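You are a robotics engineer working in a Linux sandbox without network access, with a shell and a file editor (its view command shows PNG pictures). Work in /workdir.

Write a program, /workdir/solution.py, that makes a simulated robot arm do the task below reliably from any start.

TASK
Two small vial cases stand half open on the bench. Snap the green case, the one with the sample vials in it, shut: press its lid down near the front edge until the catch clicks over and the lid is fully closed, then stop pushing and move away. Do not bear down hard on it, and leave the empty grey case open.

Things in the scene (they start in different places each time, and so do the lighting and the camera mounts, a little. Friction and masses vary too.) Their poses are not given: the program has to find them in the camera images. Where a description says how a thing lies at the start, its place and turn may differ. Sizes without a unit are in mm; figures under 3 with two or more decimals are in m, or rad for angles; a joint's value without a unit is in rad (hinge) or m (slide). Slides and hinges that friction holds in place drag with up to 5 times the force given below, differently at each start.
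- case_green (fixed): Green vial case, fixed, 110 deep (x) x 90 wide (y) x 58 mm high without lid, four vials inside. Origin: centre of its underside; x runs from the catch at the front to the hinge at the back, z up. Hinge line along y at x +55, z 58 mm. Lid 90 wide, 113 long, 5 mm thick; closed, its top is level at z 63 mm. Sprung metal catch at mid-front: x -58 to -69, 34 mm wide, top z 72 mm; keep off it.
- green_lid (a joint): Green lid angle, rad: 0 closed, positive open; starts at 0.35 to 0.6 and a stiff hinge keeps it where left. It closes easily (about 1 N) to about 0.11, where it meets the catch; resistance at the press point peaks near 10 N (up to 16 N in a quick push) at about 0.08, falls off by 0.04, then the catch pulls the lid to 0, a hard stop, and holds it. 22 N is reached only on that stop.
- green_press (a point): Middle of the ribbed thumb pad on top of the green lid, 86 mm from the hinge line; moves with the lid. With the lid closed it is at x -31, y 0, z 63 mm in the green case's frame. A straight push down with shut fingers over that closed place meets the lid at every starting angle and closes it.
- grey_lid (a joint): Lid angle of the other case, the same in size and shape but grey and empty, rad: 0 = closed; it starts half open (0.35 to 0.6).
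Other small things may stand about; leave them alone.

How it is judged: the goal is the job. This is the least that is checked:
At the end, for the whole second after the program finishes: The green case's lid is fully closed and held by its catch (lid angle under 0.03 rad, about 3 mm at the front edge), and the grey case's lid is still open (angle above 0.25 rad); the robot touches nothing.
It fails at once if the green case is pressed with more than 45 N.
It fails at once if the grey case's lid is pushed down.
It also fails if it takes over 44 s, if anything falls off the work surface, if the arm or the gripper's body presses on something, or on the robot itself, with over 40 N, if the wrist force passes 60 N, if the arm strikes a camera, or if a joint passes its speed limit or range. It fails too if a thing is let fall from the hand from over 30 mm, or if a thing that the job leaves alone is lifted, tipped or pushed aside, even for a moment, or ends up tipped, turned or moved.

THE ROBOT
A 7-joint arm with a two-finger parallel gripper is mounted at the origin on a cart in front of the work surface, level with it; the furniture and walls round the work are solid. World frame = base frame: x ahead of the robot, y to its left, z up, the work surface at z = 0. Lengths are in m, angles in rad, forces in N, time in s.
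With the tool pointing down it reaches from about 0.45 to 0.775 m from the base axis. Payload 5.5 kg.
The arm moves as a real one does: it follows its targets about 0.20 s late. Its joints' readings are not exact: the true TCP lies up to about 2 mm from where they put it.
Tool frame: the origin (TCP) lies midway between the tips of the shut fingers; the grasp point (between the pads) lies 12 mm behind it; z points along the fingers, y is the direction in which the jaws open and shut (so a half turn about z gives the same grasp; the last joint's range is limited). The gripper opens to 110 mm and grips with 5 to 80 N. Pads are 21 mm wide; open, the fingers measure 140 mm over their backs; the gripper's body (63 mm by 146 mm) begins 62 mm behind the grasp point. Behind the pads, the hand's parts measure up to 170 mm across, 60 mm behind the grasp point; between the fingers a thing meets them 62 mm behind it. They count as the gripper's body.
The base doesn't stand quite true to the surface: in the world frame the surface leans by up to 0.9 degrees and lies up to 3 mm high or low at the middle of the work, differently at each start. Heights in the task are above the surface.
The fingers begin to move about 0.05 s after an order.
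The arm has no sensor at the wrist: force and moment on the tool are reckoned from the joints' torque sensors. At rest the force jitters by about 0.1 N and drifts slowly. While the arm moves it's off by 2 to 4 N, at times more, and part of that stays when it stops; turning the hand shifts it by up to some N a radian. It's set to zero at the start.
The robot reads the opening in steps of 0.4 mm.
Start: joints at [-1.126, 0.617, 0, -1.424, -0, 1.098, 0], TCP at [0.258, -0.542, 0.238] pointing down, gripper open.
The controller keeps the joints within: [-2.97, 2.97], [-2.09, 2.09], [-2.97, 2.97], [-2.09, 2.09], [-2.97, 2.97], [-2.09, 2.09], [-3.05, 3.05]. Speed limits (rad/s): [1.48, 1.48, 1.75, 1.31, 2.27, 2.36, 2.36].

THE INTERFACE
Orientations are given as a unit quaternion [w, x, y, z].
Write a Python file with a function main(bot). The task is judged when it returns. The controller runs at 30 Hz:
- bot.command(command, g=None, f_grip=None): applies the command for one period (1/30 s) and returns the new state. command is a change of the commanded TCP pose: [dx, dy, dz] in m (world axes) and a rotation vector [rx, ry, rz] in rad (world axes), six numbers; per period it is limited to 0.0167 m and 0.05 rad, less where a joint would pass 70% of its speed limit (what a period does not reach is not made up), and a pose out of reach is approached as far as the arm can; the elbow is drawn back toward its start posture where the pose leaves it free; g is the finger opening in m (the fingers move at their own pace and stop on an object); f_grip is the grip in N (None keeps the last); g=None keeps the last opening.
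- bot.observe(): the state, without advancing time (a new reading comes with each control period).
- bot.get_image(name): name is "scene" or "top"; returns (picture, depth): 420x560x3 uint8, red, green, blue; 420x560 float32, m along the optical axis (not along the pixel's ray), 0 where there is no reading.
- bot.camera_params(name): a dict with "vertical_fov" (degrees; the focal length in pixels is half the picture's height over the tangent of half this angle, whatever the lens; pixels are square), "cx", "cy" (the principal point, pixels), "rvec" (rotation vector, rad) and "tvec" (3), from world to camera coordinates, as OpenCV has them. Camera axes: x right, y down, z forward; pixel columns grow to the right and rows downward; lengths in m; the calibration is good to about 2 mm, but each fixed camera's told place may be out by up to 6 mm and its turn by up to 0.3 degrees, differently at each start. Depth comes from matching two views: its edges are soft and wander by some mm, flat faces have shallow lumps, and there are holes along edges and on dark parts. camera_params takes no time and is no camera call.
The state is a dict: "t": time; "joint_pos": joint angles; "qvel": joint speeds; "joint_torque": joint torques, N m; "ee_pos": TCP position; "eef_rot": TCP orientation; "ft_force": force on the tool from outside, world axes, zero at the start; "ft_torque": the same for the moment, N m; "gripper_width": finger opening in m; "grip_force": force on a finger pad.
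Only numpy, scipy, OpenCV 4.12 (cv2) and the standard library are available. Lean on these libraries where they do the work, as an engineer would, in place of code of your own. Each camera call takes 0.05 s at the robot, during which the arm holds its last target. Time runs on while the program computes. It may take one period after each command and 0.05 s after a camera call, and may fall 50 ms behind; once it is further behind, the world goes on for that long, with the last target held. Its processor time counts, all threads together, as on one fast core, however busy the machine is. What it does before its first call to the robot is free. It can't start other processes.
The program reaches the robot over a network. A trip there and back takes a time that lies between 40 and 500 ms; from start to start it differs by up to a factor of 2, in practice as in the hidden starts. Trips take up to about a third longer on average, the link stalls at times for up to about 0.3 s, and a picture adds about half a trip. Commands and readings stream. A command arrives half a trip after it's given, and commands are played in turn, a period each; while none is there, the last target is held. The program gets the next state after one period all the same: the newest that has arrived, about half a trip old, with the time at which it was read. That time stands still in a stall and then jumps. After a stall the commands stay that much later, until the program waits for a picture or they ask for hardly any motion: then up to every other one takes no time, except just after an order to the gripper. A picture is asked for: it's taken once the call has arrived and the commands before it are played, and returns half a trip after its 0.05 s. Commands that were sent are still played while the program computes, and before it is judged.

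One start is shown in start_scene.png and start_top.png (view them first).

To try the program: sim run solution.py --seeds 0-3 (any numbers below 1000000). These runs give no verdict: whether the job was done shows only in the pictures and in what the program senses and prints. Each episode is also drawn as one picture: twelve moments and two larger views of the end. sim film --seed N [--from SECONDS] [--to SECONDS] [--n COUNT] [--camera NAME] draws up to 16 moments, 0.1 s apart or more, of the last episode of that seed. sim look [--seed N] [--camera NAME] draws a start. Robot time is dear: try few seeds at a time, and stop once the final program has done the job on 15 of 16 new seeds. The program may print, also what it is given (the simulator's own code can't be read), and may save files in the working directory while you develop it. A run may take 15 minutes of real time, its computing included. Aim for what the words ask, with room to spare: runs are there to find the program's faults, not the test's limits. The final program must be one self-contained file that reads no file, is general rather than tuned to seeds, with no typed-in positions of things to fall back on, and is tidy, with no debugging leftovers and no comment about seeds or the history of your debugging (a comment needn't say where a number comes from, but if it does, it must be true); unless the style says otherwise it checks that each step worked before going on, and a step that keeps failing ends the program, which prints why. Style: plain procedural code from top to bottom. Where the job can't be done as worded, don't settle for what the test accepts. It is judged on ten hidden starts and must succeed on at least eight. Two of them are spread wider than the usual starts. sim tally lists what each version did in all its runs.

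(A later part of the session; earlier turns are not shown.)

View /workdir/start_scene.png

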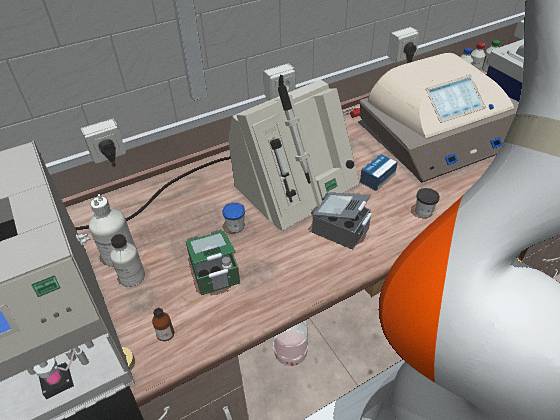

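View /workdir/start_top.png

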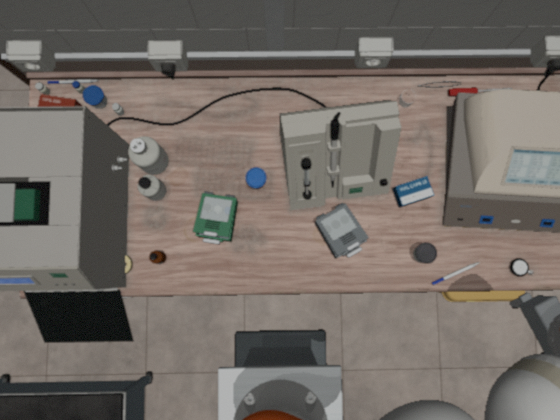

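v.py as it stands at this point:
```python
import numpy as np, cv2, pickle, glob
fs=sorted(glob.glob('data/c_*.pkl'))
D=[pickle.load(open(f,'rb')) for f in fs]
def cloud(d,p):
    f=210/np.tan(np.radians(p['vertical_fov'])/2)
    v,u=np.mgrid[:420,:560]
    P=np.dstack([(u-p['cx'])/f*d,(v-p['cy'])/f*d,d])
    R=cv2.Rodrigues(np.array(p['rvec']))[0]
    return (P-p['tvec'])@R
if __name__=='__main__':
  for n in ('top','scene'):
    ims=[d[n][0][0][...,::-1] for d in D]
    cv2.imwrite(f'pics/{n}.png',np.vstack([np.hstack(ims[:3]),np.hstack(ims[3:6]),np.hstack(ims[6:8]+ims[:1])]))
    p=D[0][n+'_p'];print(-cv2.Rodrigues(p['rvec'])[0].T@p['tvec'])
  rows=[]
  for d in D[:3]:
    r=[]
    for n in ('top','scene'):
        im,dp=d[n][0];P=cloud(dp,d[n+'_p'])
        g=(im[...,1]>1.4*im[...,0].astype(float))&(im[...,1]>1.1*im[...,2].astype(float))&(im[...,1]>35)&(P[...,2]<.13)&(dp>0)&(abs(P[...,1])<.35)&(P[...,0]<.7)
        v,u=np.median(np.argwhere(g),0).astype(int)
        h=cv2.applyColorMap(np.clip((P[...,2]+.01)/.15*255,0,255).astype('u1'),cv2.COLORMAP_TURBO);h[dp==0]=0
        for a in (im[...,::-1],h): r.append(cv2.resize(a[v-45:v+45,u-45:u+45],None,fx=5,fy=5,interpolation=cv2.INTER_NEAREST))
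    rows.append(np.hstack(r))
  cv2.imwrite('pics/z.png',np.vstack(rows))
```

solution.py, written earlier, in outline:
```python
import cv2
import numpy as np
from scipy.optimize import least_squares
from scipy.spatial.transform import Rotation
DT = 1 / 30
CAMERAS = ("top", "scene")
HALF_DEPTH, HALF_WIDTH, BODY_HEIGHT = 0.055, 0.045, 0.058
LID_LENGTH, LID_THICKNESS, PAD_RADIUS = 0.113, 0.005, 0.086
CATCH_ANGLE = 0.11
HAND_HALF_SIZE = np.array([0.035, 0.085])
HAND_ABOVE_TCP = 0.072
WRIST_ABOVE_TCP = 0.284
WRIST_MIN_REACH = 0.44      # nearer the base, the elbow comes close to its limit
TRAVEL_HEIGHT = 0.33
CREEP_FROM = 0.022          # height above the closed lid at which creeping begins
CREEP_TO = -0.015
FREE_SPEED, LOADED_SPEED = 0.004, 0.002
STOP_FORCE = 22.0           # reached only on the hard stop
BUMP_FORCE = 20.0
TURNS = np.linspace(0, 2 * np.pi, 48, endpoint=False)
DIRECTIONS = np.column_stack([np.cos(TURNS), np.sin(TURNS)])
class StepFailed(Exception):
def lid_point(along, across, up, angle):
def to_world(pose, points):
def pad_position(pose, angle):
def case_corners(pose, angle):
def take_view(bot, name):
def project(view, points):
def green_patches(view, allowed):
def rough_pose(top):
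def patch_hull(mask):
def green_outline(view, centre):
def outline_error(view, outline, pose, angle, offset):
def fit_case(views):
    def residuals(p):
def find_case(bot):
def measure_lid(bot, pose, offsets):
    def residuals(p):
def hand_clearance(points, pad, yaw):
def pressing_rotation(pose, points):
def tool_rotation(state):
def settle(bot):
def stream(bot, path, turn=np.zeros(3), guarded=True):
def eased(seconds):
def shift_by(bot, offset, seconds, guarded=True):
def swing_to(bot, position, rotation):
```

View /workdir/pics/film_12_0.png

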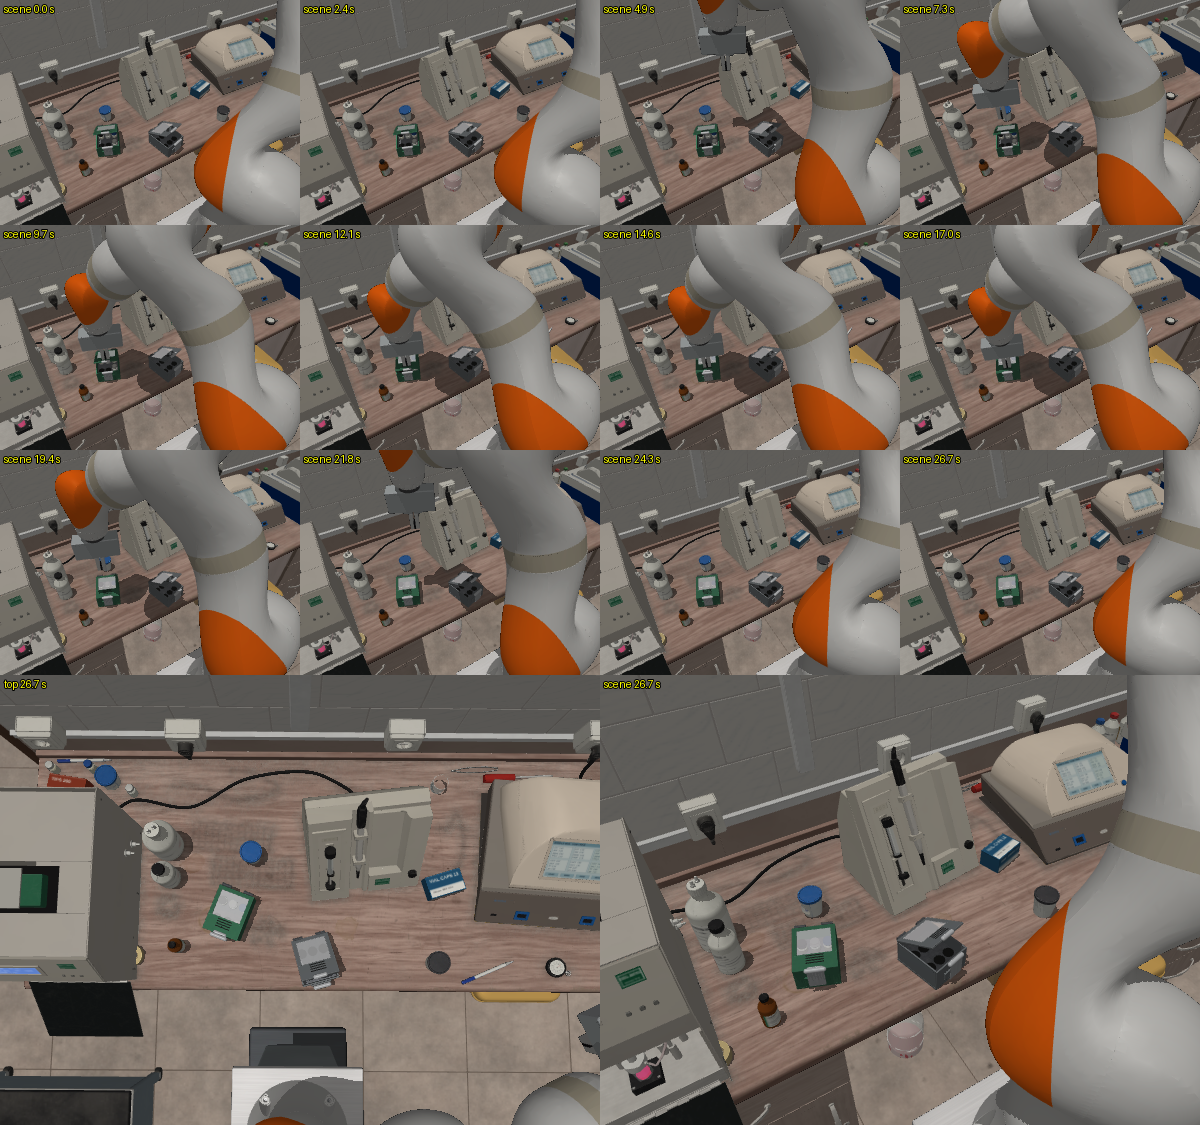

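```bash
cd /workdir; cat > solution.py <<'E'
"""Snap the green vial case shut.

The known shape of the case is fitted to its green outline in both cameras. The shut
fingers follow the thumb pad down, creep through the catch until its resistance falls
away, touch the hard stop lightly, and feel on the way up that the lid stays down.
"""
import cv2
import numpy as np
from scipy.optimize import least_squares
from scipy.spatial.transform import Rotation

DT = 1 / 30
TIME_LIMIT = 44.0

# The case, in its own frame (m, rad).
HALF_DEPTH, HALF_WIDTH, BODY_HEIGHT = 0.055, 0.045, 0.058
LID_LENGTH, LID_THICKNESS, PAD_RADIUS = 0.113, 0.005, 0.086
CATCH_ANGLE = 0.11

# The robot (m).
HAND_HALF_SIZE = np.array([0.035, 0.085])
HAND_ABOVE_TCP = 0.072
WRIST_ABOVE_TCP = 0.284
WRIST_MIN_REACH = 0.44      # nearer the base, the elbow comes close to its limit
TRAVEL_HEIGHT = 0.33

# Pressing (m, m/s, N).
CREEP_FROM, CREEP_TO = 0.024, -0.014    # heights above the expected top of the closed lid
CREEP_SPEED = 0.004
STOP_STIFFNESS = 21000.0    # force per metre commanded beyond the hard stop
FORCE_BUDGET = 34.0         # present force plus what the commands under way could add
FINAL_LEAD = 0.0005         # how far the command may be ahead of the arm after the click
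CONTACT_RISE = 5.0          # a rise in force that means the catch or the stop
CLICK_TRAVEL = 0.006        # least travel from meeting the catch to reaching the stop
STOP_FORCE = 22.0           # reached only on the stop
BUMP_FORCE = 20.0

# Directions in the picture along which the extent of an outline is compared.
TURNS = np.linspace(0, 2 * np.pi, 48, endpoint=False)
DIRECTIONS = np.column_stack([np.cos(TURNS), np.sin(TURNS)])


# ---------------------------------------------------------------- geometry

def lid_point(along, across, up, angle):
    """Case-frame place of a point of the lid, `along` from the hinge and `up` from its underside."""
    c, s = np.cos(angle), np.sin(angle)
    return [HALF_DEPTH - along * c + up * s, across, BODY_HEIGHT + along * s + up * c]


def to_world(pose, points):
    """Case-frame points in the world; pose is x, y, z, yaw."""
    return Rotation.from_rotvec([0, 0, pose[3]]).apply(points) + pose[:3]


def pad_position(pose, angle):
    return to_world(pose, lid_point(PAD_RADIUS, 0, LID_THICKNESS, angle))


def case_corners(pose, angle):
    sides = (-HALF_WIDTH, HALF_WIDTH)
    body = [[x, y, z] for x in (-HALF_DEPTH, HALF_DEPTH) for y in sides for z in (0, BODY_HEIGHT)]
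    lid = [lid_point(a, y, u, angle) for a in (0, LID_LENGTH) for y in sides for u in (0, LID_THICKNESS)]
    return to_world(pose, body + lid)


# ---------------------------------------------------------------- seeing

def take_view(bot, name):
    """One picture, as a world point per pixel (nan without depth) and a mask of green pixels."""
    picture, depth = bot.get_image(name)
    params = bot.camera_params(name)
    focal = depth.shape[0] / 2 / np.tan(np.radians(params["vertical_fov"]) / 2)
    centre = np.array([params["cx"], params["cy"]])
    rotation = cv2.Rodrigues(np.asarray(params["rvec"], float))[0]
    shift = np.asarray(params["tvec"], float)
    rows, columns = np.indices(depth.shape)
    rays = np.dstack([(columns - centre[0]) / focal, (rows - centre[1]) / focal, np.ones(depth.shape)])
    points = (rays * np.where(depth > 0, depth, np.nan)[..., None] - shift) @ rotation
    red, green, blue = cv2.split(cv2.GaussianBlur(picture.astype(np.float32), (3, 3), 0.6))
    is_green = (green > 1.2 * red + 3) & (green > 1.05 * blue + 1.5)
    return {"focal": focal, "centre": centre, "rotation": rotation, "shift": shift,
            "points": points, "green": is_green}


def project(view, points):
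    local = points @ view["rotation"].T + view["shift"]
    return view["focal"] * local[:, :2] / local[:, 2:] + view["centre"]


def green_patches(view, allowed):
    """Masks of the connected green patches that lie mostly in `allowed`, largest first."""
    count, labels = cv2.connectedComponents(view["green"].astype(np.uint8))
    sizes = np.bincount(labels.ravel(), minlength=count)
    inside = np.bincount(labels[allowed], minlength=count)
    return [labels == i for i in np.argsort(-inside) if i > 0 and inside[i] >= max(12, 0.5 * sizes[i])]


def hull_of(mask):
    return cv2.convexHull(cv2.findNonZero(mask.astype(np.uint8)))[:, 0]


def green_hull(view, centre):
    """Convex outline of the green thing standing at `centre`, or None if the view shows none."""
    points = view["points"]
    near = (np.linalg.norm(points[..., :2] - centre, axis=2) < 0.09) & (points[..., 2] < 0.15)
    patches = green_patches(view, near)
    return hull_of(np.any(patches, axis=0)) if patches else None


def rough_pose(top):
    """Place and yaw of the largest green thing that is within reach and as high as a lid."""
    points = top["points"]
    reach, height = np.hypot(points[..., 0], points[..., 1]), points[..., 2]
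    patches = green_patches(top, (reach > 0.3) & (reach < 0.9) & (height > 0.02) & (height < 0.15))
    hull = green_hull(top, np.nanmean(points[patches[0]], axis=0)[:2]) if patches else None
    if hull is None:
        raise RuntimeError("no green case in the top picture")
    inside = cv2.fillConvexPoly(np.zeros(reach.shape, np.uint8), hull, 1)
    lid = points[(cv2.erode(inside, np.ones((13, 13), np.uint8)) > 0) & np.isfinite(reach)]
    if len(lid) < 100:
        raise RuntimeError("the green thing in the top picture is too small for a case")
    middle = lid.mean(axis=0)
    slope = np.linalg.lstsq(lid[:, :2] - middle[:2], lid[:, 2] - middle[2], rcond=None)[0]
    return middle[:2], np.arctan2(-slope[1], -slope[0])     # the open lid falls toward its hinge


def fit_case(views, centre, rough_yaw):
    """Pose and lid angle that explain the green outline in all the views, or None."""
    hulls = [green_hull(view, centre) for view in views]
    if any(hull is None for hull in hulls):
        return None
    extents = [(hull @ DIRECTIONS.T).max(axis=0) for hull in hulls]

    def residuals(p):
        # p: pose, lid angle, and per camera its error in pixels (shift u, shift v, growth of edges).
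        corners, offsets = case_corners(p[:4], p[4]), p[5:].reshape(-1, 3)
        errors = [extent - ((project(view, corners) + offset[:2]) @ DIRECTIONS.T).max(axis=0) - offset[2]
                  for view, extent, offset in zip(views, extents, offsets)]
        return np.concatenate(errors + [np.append(offsets / [2.0, 2.0, 1.5], p[2] / 0.002)])

    camera_terms = 3 * len(views)
    fits = [least_squares(residuals, [*centre, 0, rough_yaw + turn, 0.45] + [0] * camera_terms, loss="cauchy",
                          x_scale=[0.002] * 3 + [0.03] * 2 + [1] * camera_terms, ftol=1e-4, max_nfev=40)
            for turn in (-0.4, -0.2, 0, 0.2, 0.4)]
    best = min(fits, key=lambda fit: fit.cost)
    plausible = (np.percentile(np.abs(best.fun), 85) < 2.0 and np.abs(best.x[5:]).max() < 7
                 and abs(best.x[2]) < 0.008 and 0.15 < best.x[4] < 0.8)
    return (best.x[:4], best.x[4]) if plausible else None


def find_case(bot):
    """Pose of the green case, its lid angle, and the points of the scene round it."""
    for _ in range(3):
        top, scene = take_view(bot, "top"), take_view(bot, "scene")
        try:
            rough = rough_pose(top)
        except RuntimeError as failure:
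            print(failure)
            continue
        # The scene camera's view of the case can be blocked; the top one then has to do.
        fit = fit_case([top, scene], *rough) or fit_case([top], *rough)
        if fit:
            return *fit, np.vstack([top["points"], scene["points"]]).reshape(-1, 3)
    raise RuntimeError("no half-open green case was recognised")


def hand_clearance(points, pad, yaw):
    """Level distance from the pressing hand to the points, skipping a few stray ones."""
    local = (points - pad) @ Rotation.from_euler("z", yaw).as_matrix()
    gaps = np.linalg.norm(np.maximum(np.abs(local[:, :2]) - HAND_HALF_SIZE, 0), axis=1)
    return np.sort(gaps)[9] if len(gaps) > 9 else np.inf


def pressing_rotation(pose, points):
    """Tool pointing down with the jaws along the hinge, turned or leaned only as far as needed."""
    pad = pad_position(pose, 0)
    from_case = np.linalg.norm(points[:, :2] - pose[:2], axis=1)
    high = (points[:, 2] > pad[2] + HAND_ABOVE_TCP - 0.01) & (points[:, 2] < 0.5)
    obstacles = points[high & (from_case > 0.08) & (from_case < 0.25)]
    along_hinge = (pose[3] + np.pi / 2) % np.pi - np.pi / 2
    yaws = along_hinge + np.radians([0, 15, -15, 30, -30, 45, -45, 60, -60, 75, -75, 90, -90])
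    clearances = np.array([hand_clearance(obstacles, pad, yaw) for yaw in yaws])
    choice = np.argmax(np.minimum(clearances, 0.03))
    if clearances[choice] < 0.005:
        raise RuntimeError("there is no room for the hand above the case")
    reach = np.hypot(pad[0], pad[1])
    lean = np.arcsin(max(0, WRIST_MIN_REACH - reach) / WRIST_ABOVE_TCP)
    wrist_outward = Rotation.from_rotvec(lean * np.array([-pad[1], pad[0], 0]) / reach)
    return wrist_outward * Rotation.from_euler("yz", [np.pi, yaws[choice]])


# ---------------------------------------------------------------- moving

def tool_rotation(state):
    return Rotation.from_quat(np.roll(state["eef_rot"], -1))


def eased(seconds):
    """Progress from 0 to 1, one value per period, starting and ending gently."""
    return (1 - np.cos(np.linspace(0, np.pi, round(seconds / DT) + 1))) / 2


def settle(bot):
    """Hold the target until the readings have caught up and show the tool at rest."""
    earlier = bot.observe()
    caught_up = earlier["t"] + 0.6
    for _ in range(90):
        state = bot.command(np.zeros(6))
        if state["t"] > earlier["t"] + 0.15:
            if state["t"] > caught_up and np.linalg.norm(state["ee_pos"] - earlier["ee_pos"]) < 0.0003:
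                return state
            earlier = state
    raise RuntimeError("the arm does not come to rest")


def lift(bot, rise, seconds):
    for share in np.diff(eased(seconds)):
        bot.command([0, 0, rise * share, 0, 0, 0])
    return settle(bot)


def move_to(bot, position, rotation, speed):
    """From rest, go to a pose on an arc round the base, and check that the arm gets there."""
    state = bot.observe()
    for _ in range(3):
        ends = np.array([state["ee_pos"], position])
        polar = np.column_stack([np.hypot(ends[:, 0], ends[:, 1]), np.arctan2(ends[:, 1], ends[:, 0]), ends[:, 2]])
        turn = (rotation * tool_rotation(state).inv()).as_rotvec()
        progress = eased(0.6 + max(np.linalg.norm(ends[1] - ends[0]) / speed, np.linalg.norm(turn) / 0.8))
        reach, bearing, height = (polar[0] + np.outer(progress, polar[1] - polar[0])).T
        path = np.column_stack([reach * np.cos(bearing), reach * np.sin(bearing), height])
        start_force = state["ft_force"]
        for step, share in zip(np.diff(path, axis=0), np.diff(progress)):
            state = bot.command(np.concatenate([step, turn * share]))
            if np.linalg.norm(state["ft_force"] - start_force) > BUMP_FORCE:
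                raise RuntimeError("the hand met something unexpected")
        state = settle(bot)
        miss = np.linalg.norm(state["ee_pos"] - position)
        if miss < 0.003 and (rotation * tool_rotation(state).inv()).magnitude() < 0.03:
            return state
    raise RuntimeError(f"the arm does not reach its target pose ({miss * 1000:.0f} mm away)")


# ---------------------------------------------------------------- pressing

def creep_to_stop(bot, closed_height, upward, zero):
    """From rest, press through the catch; True if the lid clicked over and met its stop.

    The readings come late, so the command is kept only so far ahead of the arm that
    the force stays moderate should the stop come at any moment.
    """
    state = bot.observe()
    commanded = state["ee_pos"][2]
    recent = [state["ft_force"][2] - zero] * 4
    floor = peak = recent[0]
    catch_height, clicked = None, False
    while commanded > closed_height + CREEP_TO and state["t"] < TIME_LIMIT - 6:
        height = state["ee_pos"][2]
        recent = recent[1:] + [state["ft_force"][2] - zero]
        force = np.mean(recent)
        floor, peak = min(floor, force), max(peak, force)
        if catch_height is None and force > floor + CONTACT_RISE:
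            catch_height = height
        travel = 0 if catch_height is None else catch_height - height
        if not clicked and travel > CLICK_TRAVEL / 2 and force < (floor + peak) / 2:
            clicked, floor = True, force
        past_catch = clicked and travel > CLICK_TRAVEL
        if recent[-1] > STOP_FORCE or (past_catch and force > floor + CONTACT_RISE):
            print(f"catch resisted with {peak:.0f} N; stopped {travel * 1000:.1f} mm further down, "
                  f"{(height - closed_height) * 1000:+.1f} mm from the expected height")
            return travel > CLICK_TRAVEL
        lead = (FORCE_BUDGET - max(force, recent[-1], 0)) / STOP_STIFFNESS
        if clicked or travel > CLICK_TRAVEL:
            lead = min(lead, FINAL_LEAD)
        step = np.clip(commanded - (height - lead), 0, CREEP_SPEED * DT)
        commanded -= step
        state = bot.command([*(-step * upward), 0, 0, 0])
    return False


def lid_stays_down(bot, zero):
    """Back off to where the catch resists most: a lid that it does not hold would push back."""
    return lift(bot, 0.006, 0.3)["ft_force"][2] - zero < CONTACT_RISE


def close_lid(bot, pose, rotation):
    """From rest above the open lid, close it, trying again if the catch does not take it."""
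    closed = pad_position(pose, 0)
    upward = pad_position(pose, CATCH_ANGLE) - closed
    upward /= upward[2]
    zero = bot.observe()["ft_force"][2]
    for _ in range(2):
        move_to(bot, closed + CREEP_FROM * upward, rotation, speed=0.03)
        on_stop = creep_to_stop(bot, closed[2], upward, zero)
        if lid_stays_down(bot, zero) and on_stop:
            return
        if bot.observe()["t"] > TIME_LIMIT - 15:
            break
    raise RuntimeError("the lid was not felt to click over and stay closed")


def main(bot):
    try:
        pose, angle, points = find_case(bot)
        print(f"green case at x {pose[0]:.3f}, y {pose[1]:.3f}, yaw {pose[3]:.2f}; lid at {angle:.2f} rad")
        rotation = pressing_rotation(pose, points)
        hover = pad_position(pose, angle) + [0, 0, 0.03]

        state = bot.command(np.zeros(6), g=0.0, f_grip=40)
        lift(bot, TRAVEL_HEIGHT - state["ee_pos"][2], 0.8)
        state = move_to(bot, [*hover[:2], TRAVEL_HEIGHT], rotation, speed=0.28)
        if state["gripper_width"] > 0.004:
            raise RuntimeError("the fingers did not shut")
        move_to(bot, hover, rotation, speed=0.2)
        close_lid(bot, pose, rotation)
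        print("the green case is shut")
    except RuntimeError as failure:
        print(f"giving up: {failure}")
    lift(bot, TRAVEL_HEIGHT - bot.observe()["ee_pos"][2], 1.5)
E
cat > t2.py <<'E'
from v import *
import solution as S, time
rng=np.random.default_rng(0)
class B:
    def __init__(s,d,f): s.d=d;s.f=f
    def get_image(s,n): im,dp=s.d[n][0]; return s.f(n,im.copy()),dp
    def camera_params(s,n): return s.d[n+'_p']
def gain(g): return lambda n,im: np.clip(im*np.array(g)+rng.normal(0,1.5,im.shape),0,255).astype('u1')
for d in D:
    t=time.time();p0,a0,pts=S.find_case(B(d,lambda n,im:im)); print(p0.round(4),round(a0,2),round(time.time()-t,2))
    c=S.project(S.take_view(B(d,lambda n,im:im),'scene'),S.case_corners(p0,a0)).mean(0).astype(int)
    def occ(k,ax):
        def f(n,im):
            if n=='scene':
                if ax==0: im[:,c[0]+k:]=128
                elif ax==1: im[c[1]+k:]=128
                else: im[:,:c[0]-k]=128
            return im
        return f
    out=[]
    for f in [gain(.5),gain(1.7),gain([1.12,1,.85]),gain([.88,1,1.12]),gain([.95,1.05,.95])]+[occ(k,ax) for ax in (0,1,2) for k in (20,10,0)]+[occ(-50,0)]:
        try:
            p,a,_=S.find_case(B(d,f)); e=S.pad_position(p,0)-S.pad_position(p0,0); out.append('%.0f/%+.0f/%+.2f'%(1e3*np.hypot(*e[:2]),1e3*e[2],a-a0))
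        except RuntimeError as e: out.append('FAIL')
    print('   ',*out)
E
python3 t2.py
```

```text
[ 4.486e-01 -1.050e-01 -3.000e-04 -1.869e-01] 0.38 0.11
    1/-0/-0.00 1/-0/-0.00 3/-0/-0.01 2/+0/+0.00 3/-0/-0.01 7/+0/+0.10 7/+0/+0.10 7/+0/+0.10 7/+0/+0.10 7/+0/+0.10 7/+0/+0.10 1/-0/+0.00 2/-0/-0.02 7/+0/+0.10 7/+0/+0.10
[ 5.266e-01  1.663e-01 -4.000e-04 -3.649e-01] 0.57 0.08
    0/+0/-0.00 1/+0/+0.01 1/-0/+0.03 0/+0/-0.00 1/-0/+0.01 1/+0/-0.01 3/+0/+0.08 3/+0/+0.08 3/+0/+0.08 3/+0/+0.08 3/+0/+0.08 0/-0/-0.04 4/+0/+0.03 3/+0/+0.08 3/+0/+0.08
[ 5.146e-01  2.133e-01 -3.000e-04 -3.970e-02] 0.56 0.08
    1/-0/-0.00 0/+0/+0.00 1/-0/-0.00 2/-0/+0.02 1/+0/+0.00 3/-0/+0.02 4/-0/-0.04 1/+0/-0.01 1/+0/-0.01 1/+0/-0.01 1/+0/-0.01 1/-0/+0.01 1/-0/+0.01 1/+0/-0.01 1/+0/-0.01
[ 4.585e-01 -2.702e-01  1.000e-04  2.230e-01] 0.38 0.09
    3/-0/+0.06 0/-0/+0.00 1/-0/-0.01 1/-0/-0.02 1/+0/-0.01 2/-0/-0.13 4/-0/+0.03 4/-0/+0.03 0/+0/+0.00 0/+0/-0.01 4/-0/+0.03 2/-0/+0.00 4/-0/+0.03 4/-0/+0.03 4/-0/+0.03
[ 0.6106  0.1831 -0.     -0.4999] 0.5 0.08
    1/-0/+0.01 0/-0/+0.00 1/-0/+0.01 0/-0/+0.01 1/-0/+0.00 1/-0/+0.01 3/-0/+0.02 3/-0/+0.02 3/-0/+0.02 3/-0/+0.02 3/-0/+0.02 1/-0/-0.03 3/-0/+0.02 3/-0/+0.02 3/-0/+0.02
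[ 4.381e-01 -2.498e-01 -1.000e-04 -4.395e-01] 0.61 0.1
    0/+0/+0.00 1/+0/+0.01 1/+0/+0.01 1/+0/+0.01 0/+0/+0.01 2/-0/-0.17 3/-0/+0.07 3/-0/+0.07 3/-0/+0.07 3/-0/+0.07 3/-0/+0.07 1/-0/+0.01 9/-0/+0.15 3/-0/+0.07 3/-0/+0.07
[0.4985 0.0409 0.     0.0101] 0.38 0.08
    0/-0/+0.00 1/+0/-0.01 1/-0/+0.02 1/+0/+0.00 2/-0/-0.01 FAIL FAIL FAIL 2/+0/+0.00 FAIL FAIL 1/-0/+0.02 1/-0/+0.01 FAIL FAIL
[ 4.599e-01 -1.000e-04 -5.000e-04  1.273e-01] 0.47 0.09
    1/-0/+0.00 1/+0/-0.02 3/+0/-0.01 1/+0/-0.02 0/+0/-0.02 FAIL FAIL FAIL 3/+0/-0.02 FAIL FAIL 1/-0/+0.00 1/-0/+0.00 1/+0/-0.00 FAIL
```

```bash
cd /workdir; python3 - <<'E'
s=open('solution.py').read()
s=s.replace("CATCH_ANGLE = 0.11\n","CATCH_ANGLE = 0.11\nHALF_OPEN_ANGLE = 0.475     # middle of the range of starting angles\nHOVER_ANGLE = 0.9           # the fingers wait where the pad would be at this angle\n")
s=s.replace("        return np.concatenate(errors + [np.append(offsets / [2.0, 2.0, 1.5], p[2] / 0.002)])","        priors = np.append(offsets / [2.0, 2.0, 1.5], [p[2] / 0.002, (p[4] - HALF_OPEN_ANGLE) / 0.1])\n        return np.concatenate(errors + [priors])")
s=s.replace("""[*centre, 0, rough_yaw + turn, 0.45] + [0] * camera_terms, loss="cauchy",
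                          x_scale=[0.002] * 3 + [0.03] * 2 + [1] * camera_terms, ftol=1e-4, max_nfev=40)""","""[*centre, 0, rough_yaw + turn, HALF_OPEN_ANGLE] + [0] * camera_terms,
                          x_scale=[0.002] * 3 + [0.03] * 2 + [1] * camera_terms,
                          loss="cauchy", ftol=1e-4, max_nfev=40)""")
s=s.replace("pad_position(pose, angle) + [0, 0, 0.03]","pad_position(pose, HOVER_ANGLE)")
open('solution.py','w').write(s)
E
python3 t2.py; sim run solution.py --seeds 0-3
```

```text
[ 4.485e-01 -1.048e-01 -3.000e-04 -1.874e-01] 0.38 0.1
    1/-0/-0.00 1/-0/-0.00 3/-0/-0.01 2/+0/+0.00 3/-0/-0.01 2/+0/-0.04 7/+0/+0.10 7/+0/+0.10 7/+0/+0.10 7/+0/+0.10 7/+0/+0.10 1/-0/+0.01 2/-0/-0.02 7/+0/+0.10 7/+0/+0.10
[ 5.268e-01  1.664e-01 -4.000e-04 -3.653e-01] 0.57 0.08
    0/+0/-0.00 1/+0/+0.01 1/-0/+0.04 0/+0/-0.00 1/-0/+0.01 1/+0/-0.01 3/+0/+0.07 3/+0/+0.07 3/+0/+0.07 3/+0/+0.07 3/+0/+0.07 0/-0/-0.04 4/+0/-0.01 3/+0/+0.07 3/+0/+0.07
[ 5.148e-01  2.132e-01 -3.000e-04 -3.940e-02] 0.55 0.08
    1/-0/-0.02 0/+0/+0.00 1/-0/-0.02 2/-0/-0.02 1/-0/-0.02 2/-0/-0.02 4/-0/-0.05 1/+0/-0.03 1/+0/-0.03 1/+0/-0.03 1/+0/-0.03 1/-0/-0.01 1/-0/+0.00 1/+0/-0.03 1/+0/-0.03
[ 4.584e-01 -2.701e-01  1.000e-04  2.225e-01] 0.39 0.08
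    1/-0/-0.01 0/-0/+0.00 1/-0/-0.01 1/-0/-0.02 1/+0/-0.01 2/-0/-0.11 4/-0/+0.05 4/-0/+0.05 0/+0/+0.00 0/+0/-0.01 4/-0/+0.05 2/-0/+0.00 4/-0/+0.05 4/-0/+0.05 4/-0/+0.05
[ 0.6106  0.1831 -0.     -0.5001] 0.5 0.08
    1/+0/+0.01 0/-0/+0.00 1/-0/+0.01 0/-0/+0.01 1/-0/+0.00 1/-0/+0.01 2/-0/+0.01 2/-0/+0.01 2/-0/+0.01 2/-0/+0.01 2/-0/+0.01 1/-0/-0.03 2/-0/+0.01 2/-0/+0.01 2/-0/+0.01
[ 4.382e-01 -2.498e-01 -1.000e-04 -4.392e-01] 0.61 0.08
    0/+0/+0.00 1/+0/+0.01 1/+0/+0.01 1/+0/+0.01 0/+0/+0.01 2/-0/-0.16 3/-0/+0.03 3/-0/+0.03 3/-0/+0.03 3/-0/+0.03 3/-0/+0.03 1/-0/+0.01 9/-0/+0.15 3/-0/+0.03 3/-0/+0.03
[0.4984 0.041  0.     0.0094] 0.38 0.08
    0/-0/+0.01 1/+0/-0.01 1/-0/+0.02 1/+0/+0.01 2/-0/-0.01 3/-0/+0.01 3/-0/+0.01 3/-0/+0.01 2/+0/+0.00 3/-0/+0.01 3/-0/+0.01 1/-0/+0.02 1/-0/+0.01 3/+0/-0.01 3/-0/+0.01
[ 4.599e-01 -1.000e-04 -5.000e-04  1.273e-01] 0.47 0.08
    1/-0/+0.00 1/+0/-0.02 3/+0/-0.01 1/+0/-0.02 0/+0/-0.02 1/-0/-0.14 2/+0/+0.00 2/+0/+0.00 3/+0/-0.02 2/+0/+0.00 2/+0/+0.00 1/-0/+0.00 1/-0/+0.00 1/+0/-0.00 2/+0/+0.00
seed 0: ran (24.02 s, 0.12 s of it while the program computed)
  peaks (forces smoothed over 0.04 s; joint_speed as a share of its limit): {'wrist_N': 18.24, 'joint_speed': 0.39}
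  printed:
    green case at x 0.527, y 0.166, yaw -0.36; lid at 0.57 rad
    catch resisted with 16 N; stopped 9.2 mm further down, +4.8 mm from the expected height
    the green case is shut
seed 1: ran (24.74 s, 0.12 s of it while the program computed)
  peaks (forces smoothed over 0.04 s; joint_speed as a share of its limit): {'wrist_N': 17.77, 'joint_speed': 0.28}
  printed:
    green case at x 0.458, y -0.270, yaw 0.22; lid at 0.38 rad
    catch resisted with 15 N; stopped 9.4 mm further down, +1.5 mm from the expected height
    the green case is shut
seed 2: ran (25.6 s, 0.13 s of it while the program computed)
  peaks (forces smoothed over 0.04 s; joint_speed as a share of its limit): {'wrist_N': 18.22, 'joint_speed': 0.39}
  printed:
    green case at x 0.515, y 0.213, yaw -0.04; lid at 0.55 rad
    catch resisted with 17 N; stopped 8.7 mm further down, +2.1 mm from the expected height
    the green case is shut
seed 3: ran (23.71 s, 0.12 s of it while the program computed)
  peaks (forces smoothed over 0.04 s; joint_speed as a share of its limit): {'wrist_N': 18.1, 'joint_speed': 0.34}
  printed:
    green case at x 0.449, y -0.105, yaw -0.19; lid at 0.38 rad
    catch resisted with 17 N; stopped 8.5 mm further down, -3.9 mm from the expected height
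    the green case is shut
seed 0 drawn, picture: /workdir/pics/film_16_0.png
seed 1 drawn, picture: /workdir/pics/film_16_1.png
seed 2 drawn, picture: /workdir/pics/film_16_2.png
seed 3 drawn, picture: /workdir/pics/film_16_3.png
4 run
```

```bash
cd /workdir; sim run solution.py --seeds 100-107 | grep -v printed:
```

```text
seed 100: ran (25.02 s, 0.12 s of it while the program computed)
  peaks (forces smoothed over 0.04 s; joint_speed as a share of its limit): {'wrist_N': 17.61, 'joint_speed': 0.38}
    green case at x 0.532, y 0.069, yaw -0.71; lid at 0.43 rad
    catch resisted with 18 N; stopped 9.0 mm further down, -0.3 mm from the expected height
    the green case is shut
seed 101: ran (25.69 s, 0.12 s of it while the program computed)
  peaks (forces smoothed over 0.04 s; joint_speed as a share of its limit): {'wrist_N': 16.23, 'joint_speed': 0.33}
    green case at x 0.461, y -0.084, yaw 0.40; lid at 0.40 rad
    catch resisted with 15 N; stopped 9.1 mm further down, -2.6 mm from the expected height
    the green case is shut
seed 102: ran (25.77 s, 0.11 s of it while the program computed)
  peaks (forces smoothed over 0.04 s; joint_speed as a share of its limit): {'wrist_N': 15.44, 'joint_speed': 0.39}
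    green case at x 0.577, y 0.124, yaw -0.62; lid at 0.44 rad
    catch resisted with 15 N; stopped 9.3 mm further down, +0.2 mm from the expected height
    the green case is shut
seed 103: ran (23.62 s, 0.12 s of it while the program computed)
  peaks (forces smoothed over 0.04 s; joint_speed as a share of its limit): {'wrist_N': 16.62, 'joint_speed': 0.3}
    green case at x 0.421, y -0.317, yaw -0.36; lid at 0.47 rad
    catch resisted with 15 N; stopped 9.6 mm further down, -3.7 mm from the expected height
    the green case is shut
seed 104: ran (25.92 s, 0.1 s of it while the program computed)
  peaks (forces smoothed over 0.04 s; joint_speed as a share of its limit): {'wrist_N': 14.41, 'joint_speed': 0.38}
    green case at x 0.424, y 0.181, yaw -0.04; lid at 0.58 rad
    catch resisted with 15 N; stopped 9.4 mm further down, +2.2 mm from the expected height
    the green case is shut
seed 105: ran (24.78 s, 0.13 s of it while the program computed)
  peaks (forces smoothed over 0.04 s; joint_speed as a share of its limit): {'wrist_N': 17.13, 'joint_speed': 0.39}
    green case at x 0.522, y 0.240, yaw 0.10; lid at 0.47 rad
    catch resisted with 17 N; stopped 8.8 mm further down, +3.1 mm from the expected height
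    the green case is shut
seed 106: ran (25.08 s, 0.11 s of it while the program computed)
  peaks (forces smoothed over 0.04 s; joint_speed as a share of its limit): {'wrist_N': 17.53, 'joint_speed': 0.32}
    green case at x 0.421, y -0.245, yaw 0.24; lid at 0.37 rad
    catch resisted with 17 N; stopped 9.4 mm further down, -3.5 mm from the expected height
    the green case is shut
seed 107: ran (26.44 s, 0.11 s of it while the program computed)
  peaks (forces smoothed over 0.04 s; joint_speed as a share of its limit): {'wrist_N': 16.74, 'joint_speed': 0.38}
    green case at x 0.532, y 0.154, yaw -0.06; lid at 0.55 rad
    catch resisted with 16 N; stopped 9.2 mm further down, -0.5 mm from the expected height
    the green case is shut
seed 100 drawn, picture: /workdir/pics/film_24_100.png
seed 101 drawn, picture: /workdir/pics/film_24_101.png
seed 102 drawn, picture: /workdir/pics/film_24_102.png
seed 103 drawn, picture: /workdir/pics/film_24_103.png
seed 104 drawn, picture: /workdir/pics/film_24_104.png
seed 105 drawn, picture: /workdir/pics/film_24_105.png
seed 106 drawn, picture: /workdir/pics/film_24_106.png
seed 107 drawn, picture: /workdir/pics/film_24_107.png
8 run
```

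```bash
cd /workdir; sim run solution.py --seeds 108-115 | grep -v printed: ; python3 - <<'E'
import cv2,glob,numpy as np
fs=sorted(glob.glob('pics/film_*_1[01]?.png'),key=lambda f:f[-7:])
ims=[cv2.imread(f)[675:] for f in fs]
for k in (0,1):
    t=[np.hstack([i[130:340,130:480],i[150:360,730:1130]]) for i in ims[8*k:8*k+8]]
    cv2.imwrite(f'pics/end{k}.png',cv2.resize(np.vstack([np.hstack(t[j:j+2]) for j in range(0,8,2)]),None,fx=1.3,fy=1.3,interpolation=cv2.INTER_CUBIC))
E
```

View /workdir/pics/end0.png

View /workdir/pics/end1.png

```text
seed 108: ran (25.02 s, 0.11 s of it while the program computed)
  peaks (forces smoothed over 0.04 s; joint_speed as a share of its limit): {'wrist_N': 17.5, 'joint_speed': 0.37}
    green case at x 0.469, y 0.090, yaw -0.47; lid at 0.52 rad
    catch resisted with 17 N; stopped 8.9 mm further down, +2.5 mm from the expected height
    the green case is shut
seed 109: ran (22.37 s, 0.16 s of it while the program computed)
  peaks (forces smoothed over 0.04 s; joint_speed as a share of its limit): {'wrist_N': 17.42, 'joint_speed': 0.27}
    green case at x 0.485, y -0.243, yaw -0.34; lid at 0.57 rad
    catch resisted with 16 N; stopped 8.9 mm further down, +5.3 mm from the expected height
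    the green case is shut
seed 110: ran (23.72 s, 0.11 s of it while the program computed)
  peaks (forces smoothed over 0.04 s; joint_speed as a share of its limit): {'wrist_N': 16.28, 'joint_speed': 0.33}
    green case at x 0.450, y -0.096, yaw 0.06; lid at 0.43 rad
    catch resisted with 16 N; stopped 9.1 mm further down, -1.1 mm from the expected height
    the green case is shut
seed 111: ran (25.17 s, 0.13 s of it while the program computed)
  peaks (forces smoothed over 0.04 s; joint_speed as a share of its limit): {'wrist_N': 16.11, 'joint_speed': 0.39}
    green case at x 0.449, y 0.197, yaw 0.04; lid at 0.41 rad
    catch resisted with 16 N; stopped 9.3 mm further down, +1.5 mm from the expected height
    the green case is shut
seed 112: ran (27.36 s, 0.11 s of it while the program computed)
  peaks (forces smoothed over 0.04 s; joint_speed as a share of its limit): {'wrist_N': 15.87, 'joint_speed': 0.4}
    green case at x 0.454, y 0.215, yaw -0.35; lid at 0.55 rad
    catch resisted with 14 N; stopped 9.3 mm further down, -5.1 mm from the expected height
    the green case is shut
seed 113: ran (24.03 s, 0.1 s of it while the program computed)
  peaks (forces smoothed over 0.04 s; joint_speed as a share of its limit): {'wrist_N': 15.33, 'joint_speed': 0.38}
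    green case at x 0.431, y 0.179, yaw 0.19; lid at 0.54 rad
    catch resisted with 14 N; stopped 8.7 mm further down, +4.2 mm from the expected height
    the green case is shut
seed 114: ran (25.2 s, 0.12 s of it while the program computed)
  peaks (forces smoothed over 0.04 s; joint_speed as a share of its limit): {'wrist_N': 16.23, 'joint_speed': 0.29}
    green case at x 0.477, y -0.241, yaw 0.15; lid at 0.36 rad
    catch resisted with 15 N; stopped 9.6 mm further down, -0.0 mm from the expected height
    the green case is shut
seed 115: ran (23.42 s, 0.11 s of it while the program computed)
  peaks (forces smoothed over 0.04 s; joint_speed as a share of its limit): {'wrist_N': 17.31, 'joint_speed': 0.33}
    green case at x 0.426, y -0.180, yaw 0.04; lid at 0.45 rad
    catch resisted with 17 N; stopped 9.2 mm further down, +0.5 mm from the expected height
    the green case is shut
seed 108 drawn, picture: /workdir/pics/film_32_108.png
seed 109 drawn, picture: /workdir/pics/film_32_109.png
seed 110 drawn, picture: /workdir/pics/film_32_110.png
seed 111 drawn, picture: /workdir/pics/film_32_111.png
seed 112 drawn, picture: /workdir/pics/film_32_112.png
seed 113 drawn, picture: /workdir/pics/film_32_113.png
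seed 114 drawn, picture: /workdir/pics/film_32_114.png
seed 115 drawn, picture: /workdir/pics/film_32_115.png
8 run
```

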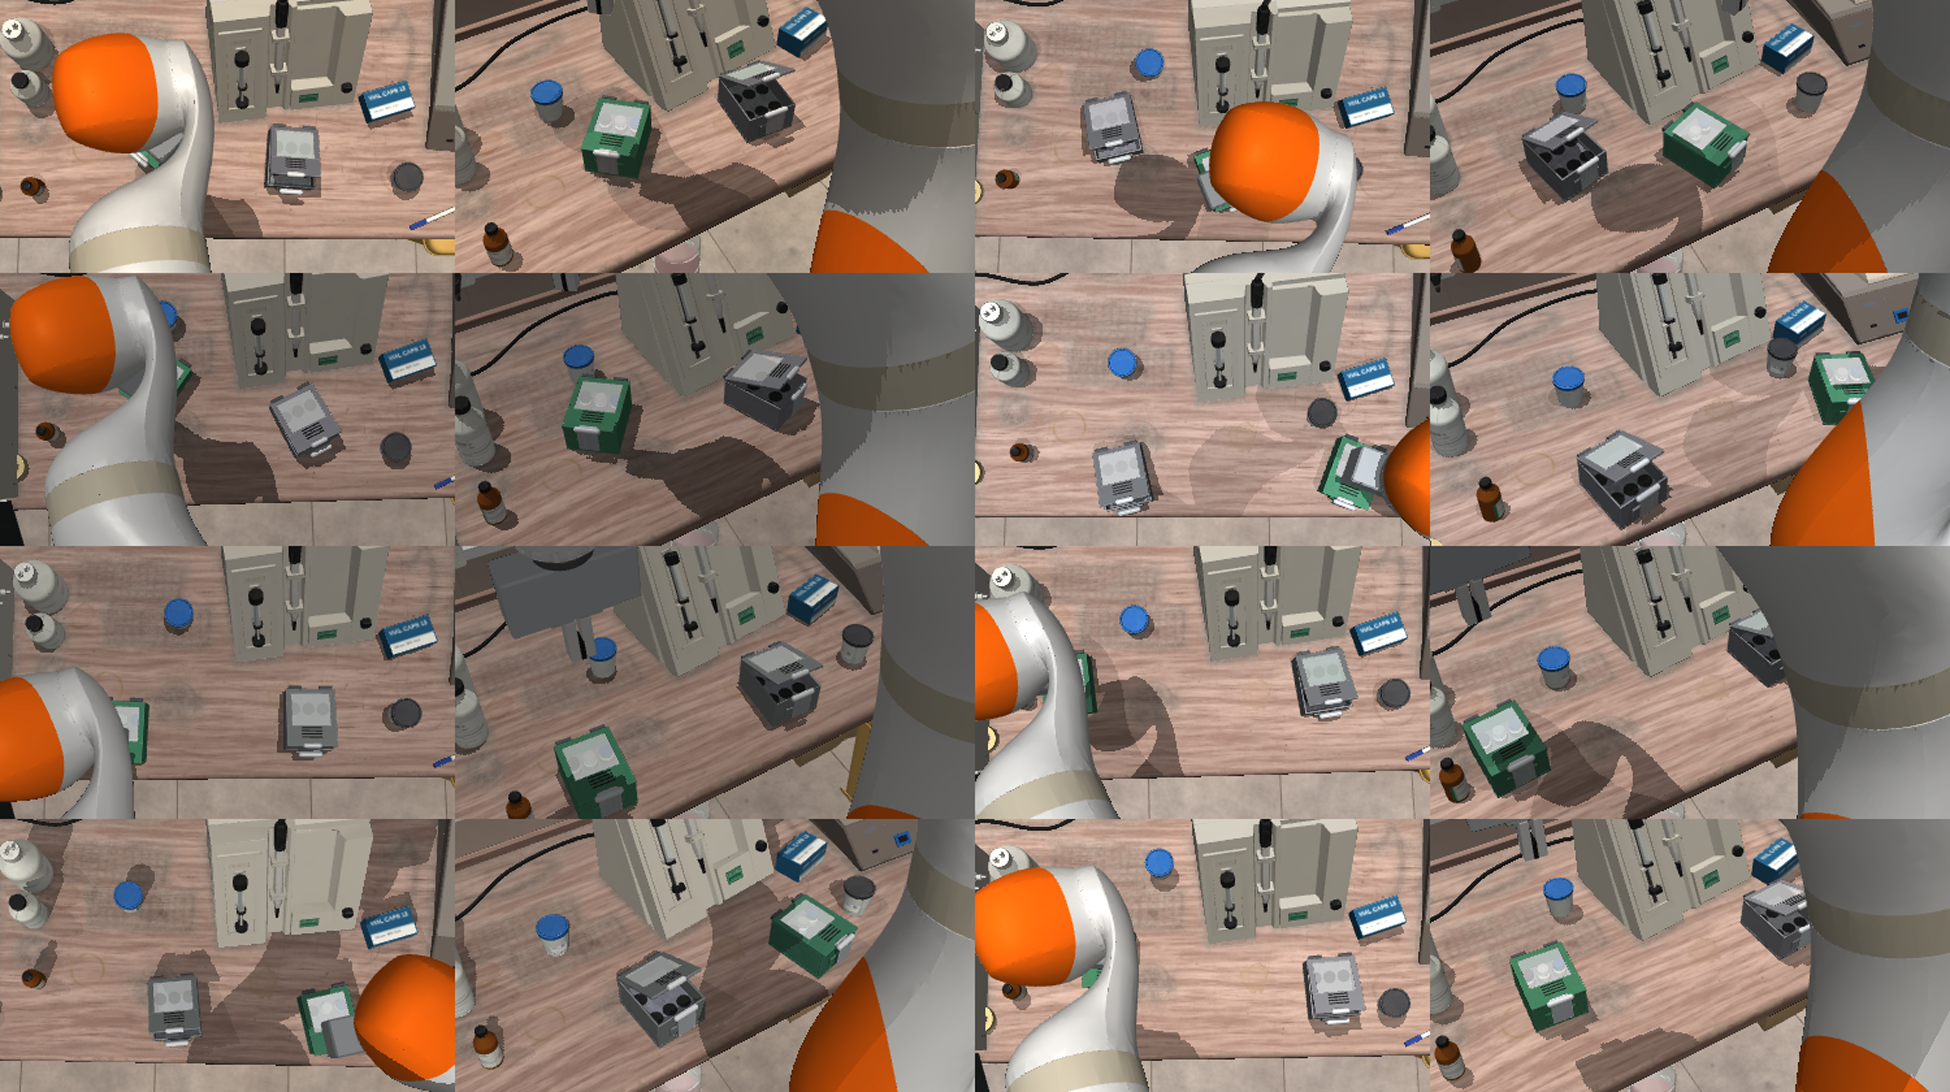

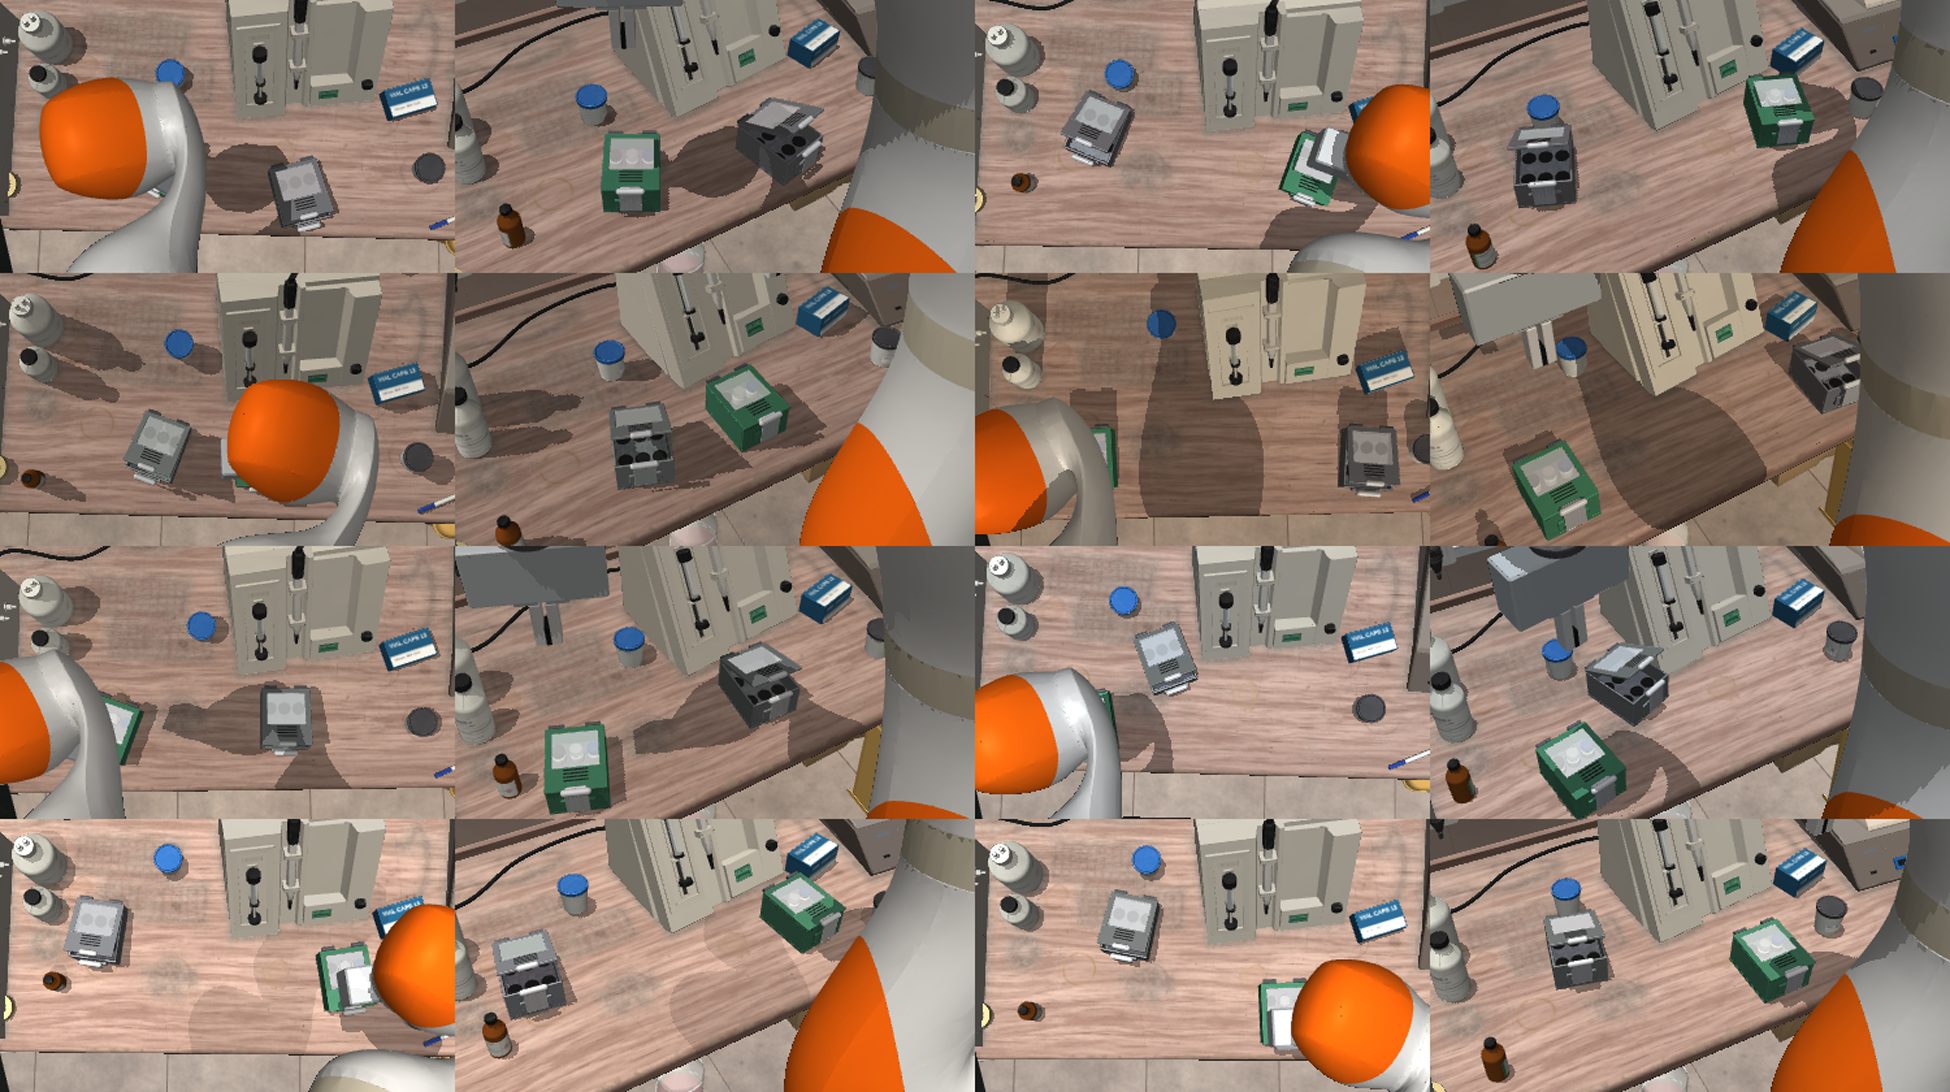

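```bash
cd /workdir; rm -rf cap.py exp.py t.py t2.py v.py data __pycache__; sim tally; grep -nE "DBG|seed|open\(" solution.py; ls
```

```text
version 1, cap.py: 8 runs, on seeds 0-7; peak wrist force 0 N, highest fall 0 mm, largest shift of a thing to be left alone 0 mm
version 2, exp.py: 2 runs, on seeds 0-1; peak wrist force 1 N, highest fall 0 mm, largest shift of a thing to be left alone 0 mm
version 3, exp.py: 2 runs, on seeds 0-1; peak wrist force 34 N, highest fall 0 mm, largest shift of a thing to be left alone 0 mm
version 4, solution.py as it stands: 20 runs, on seeds 0-3,100-115; peak wrist force 18 N, highest fall 0 mm, largest shift of a thing to be left alone 0 mm
pics
solution.py
start_scene.png
start_top.png
```

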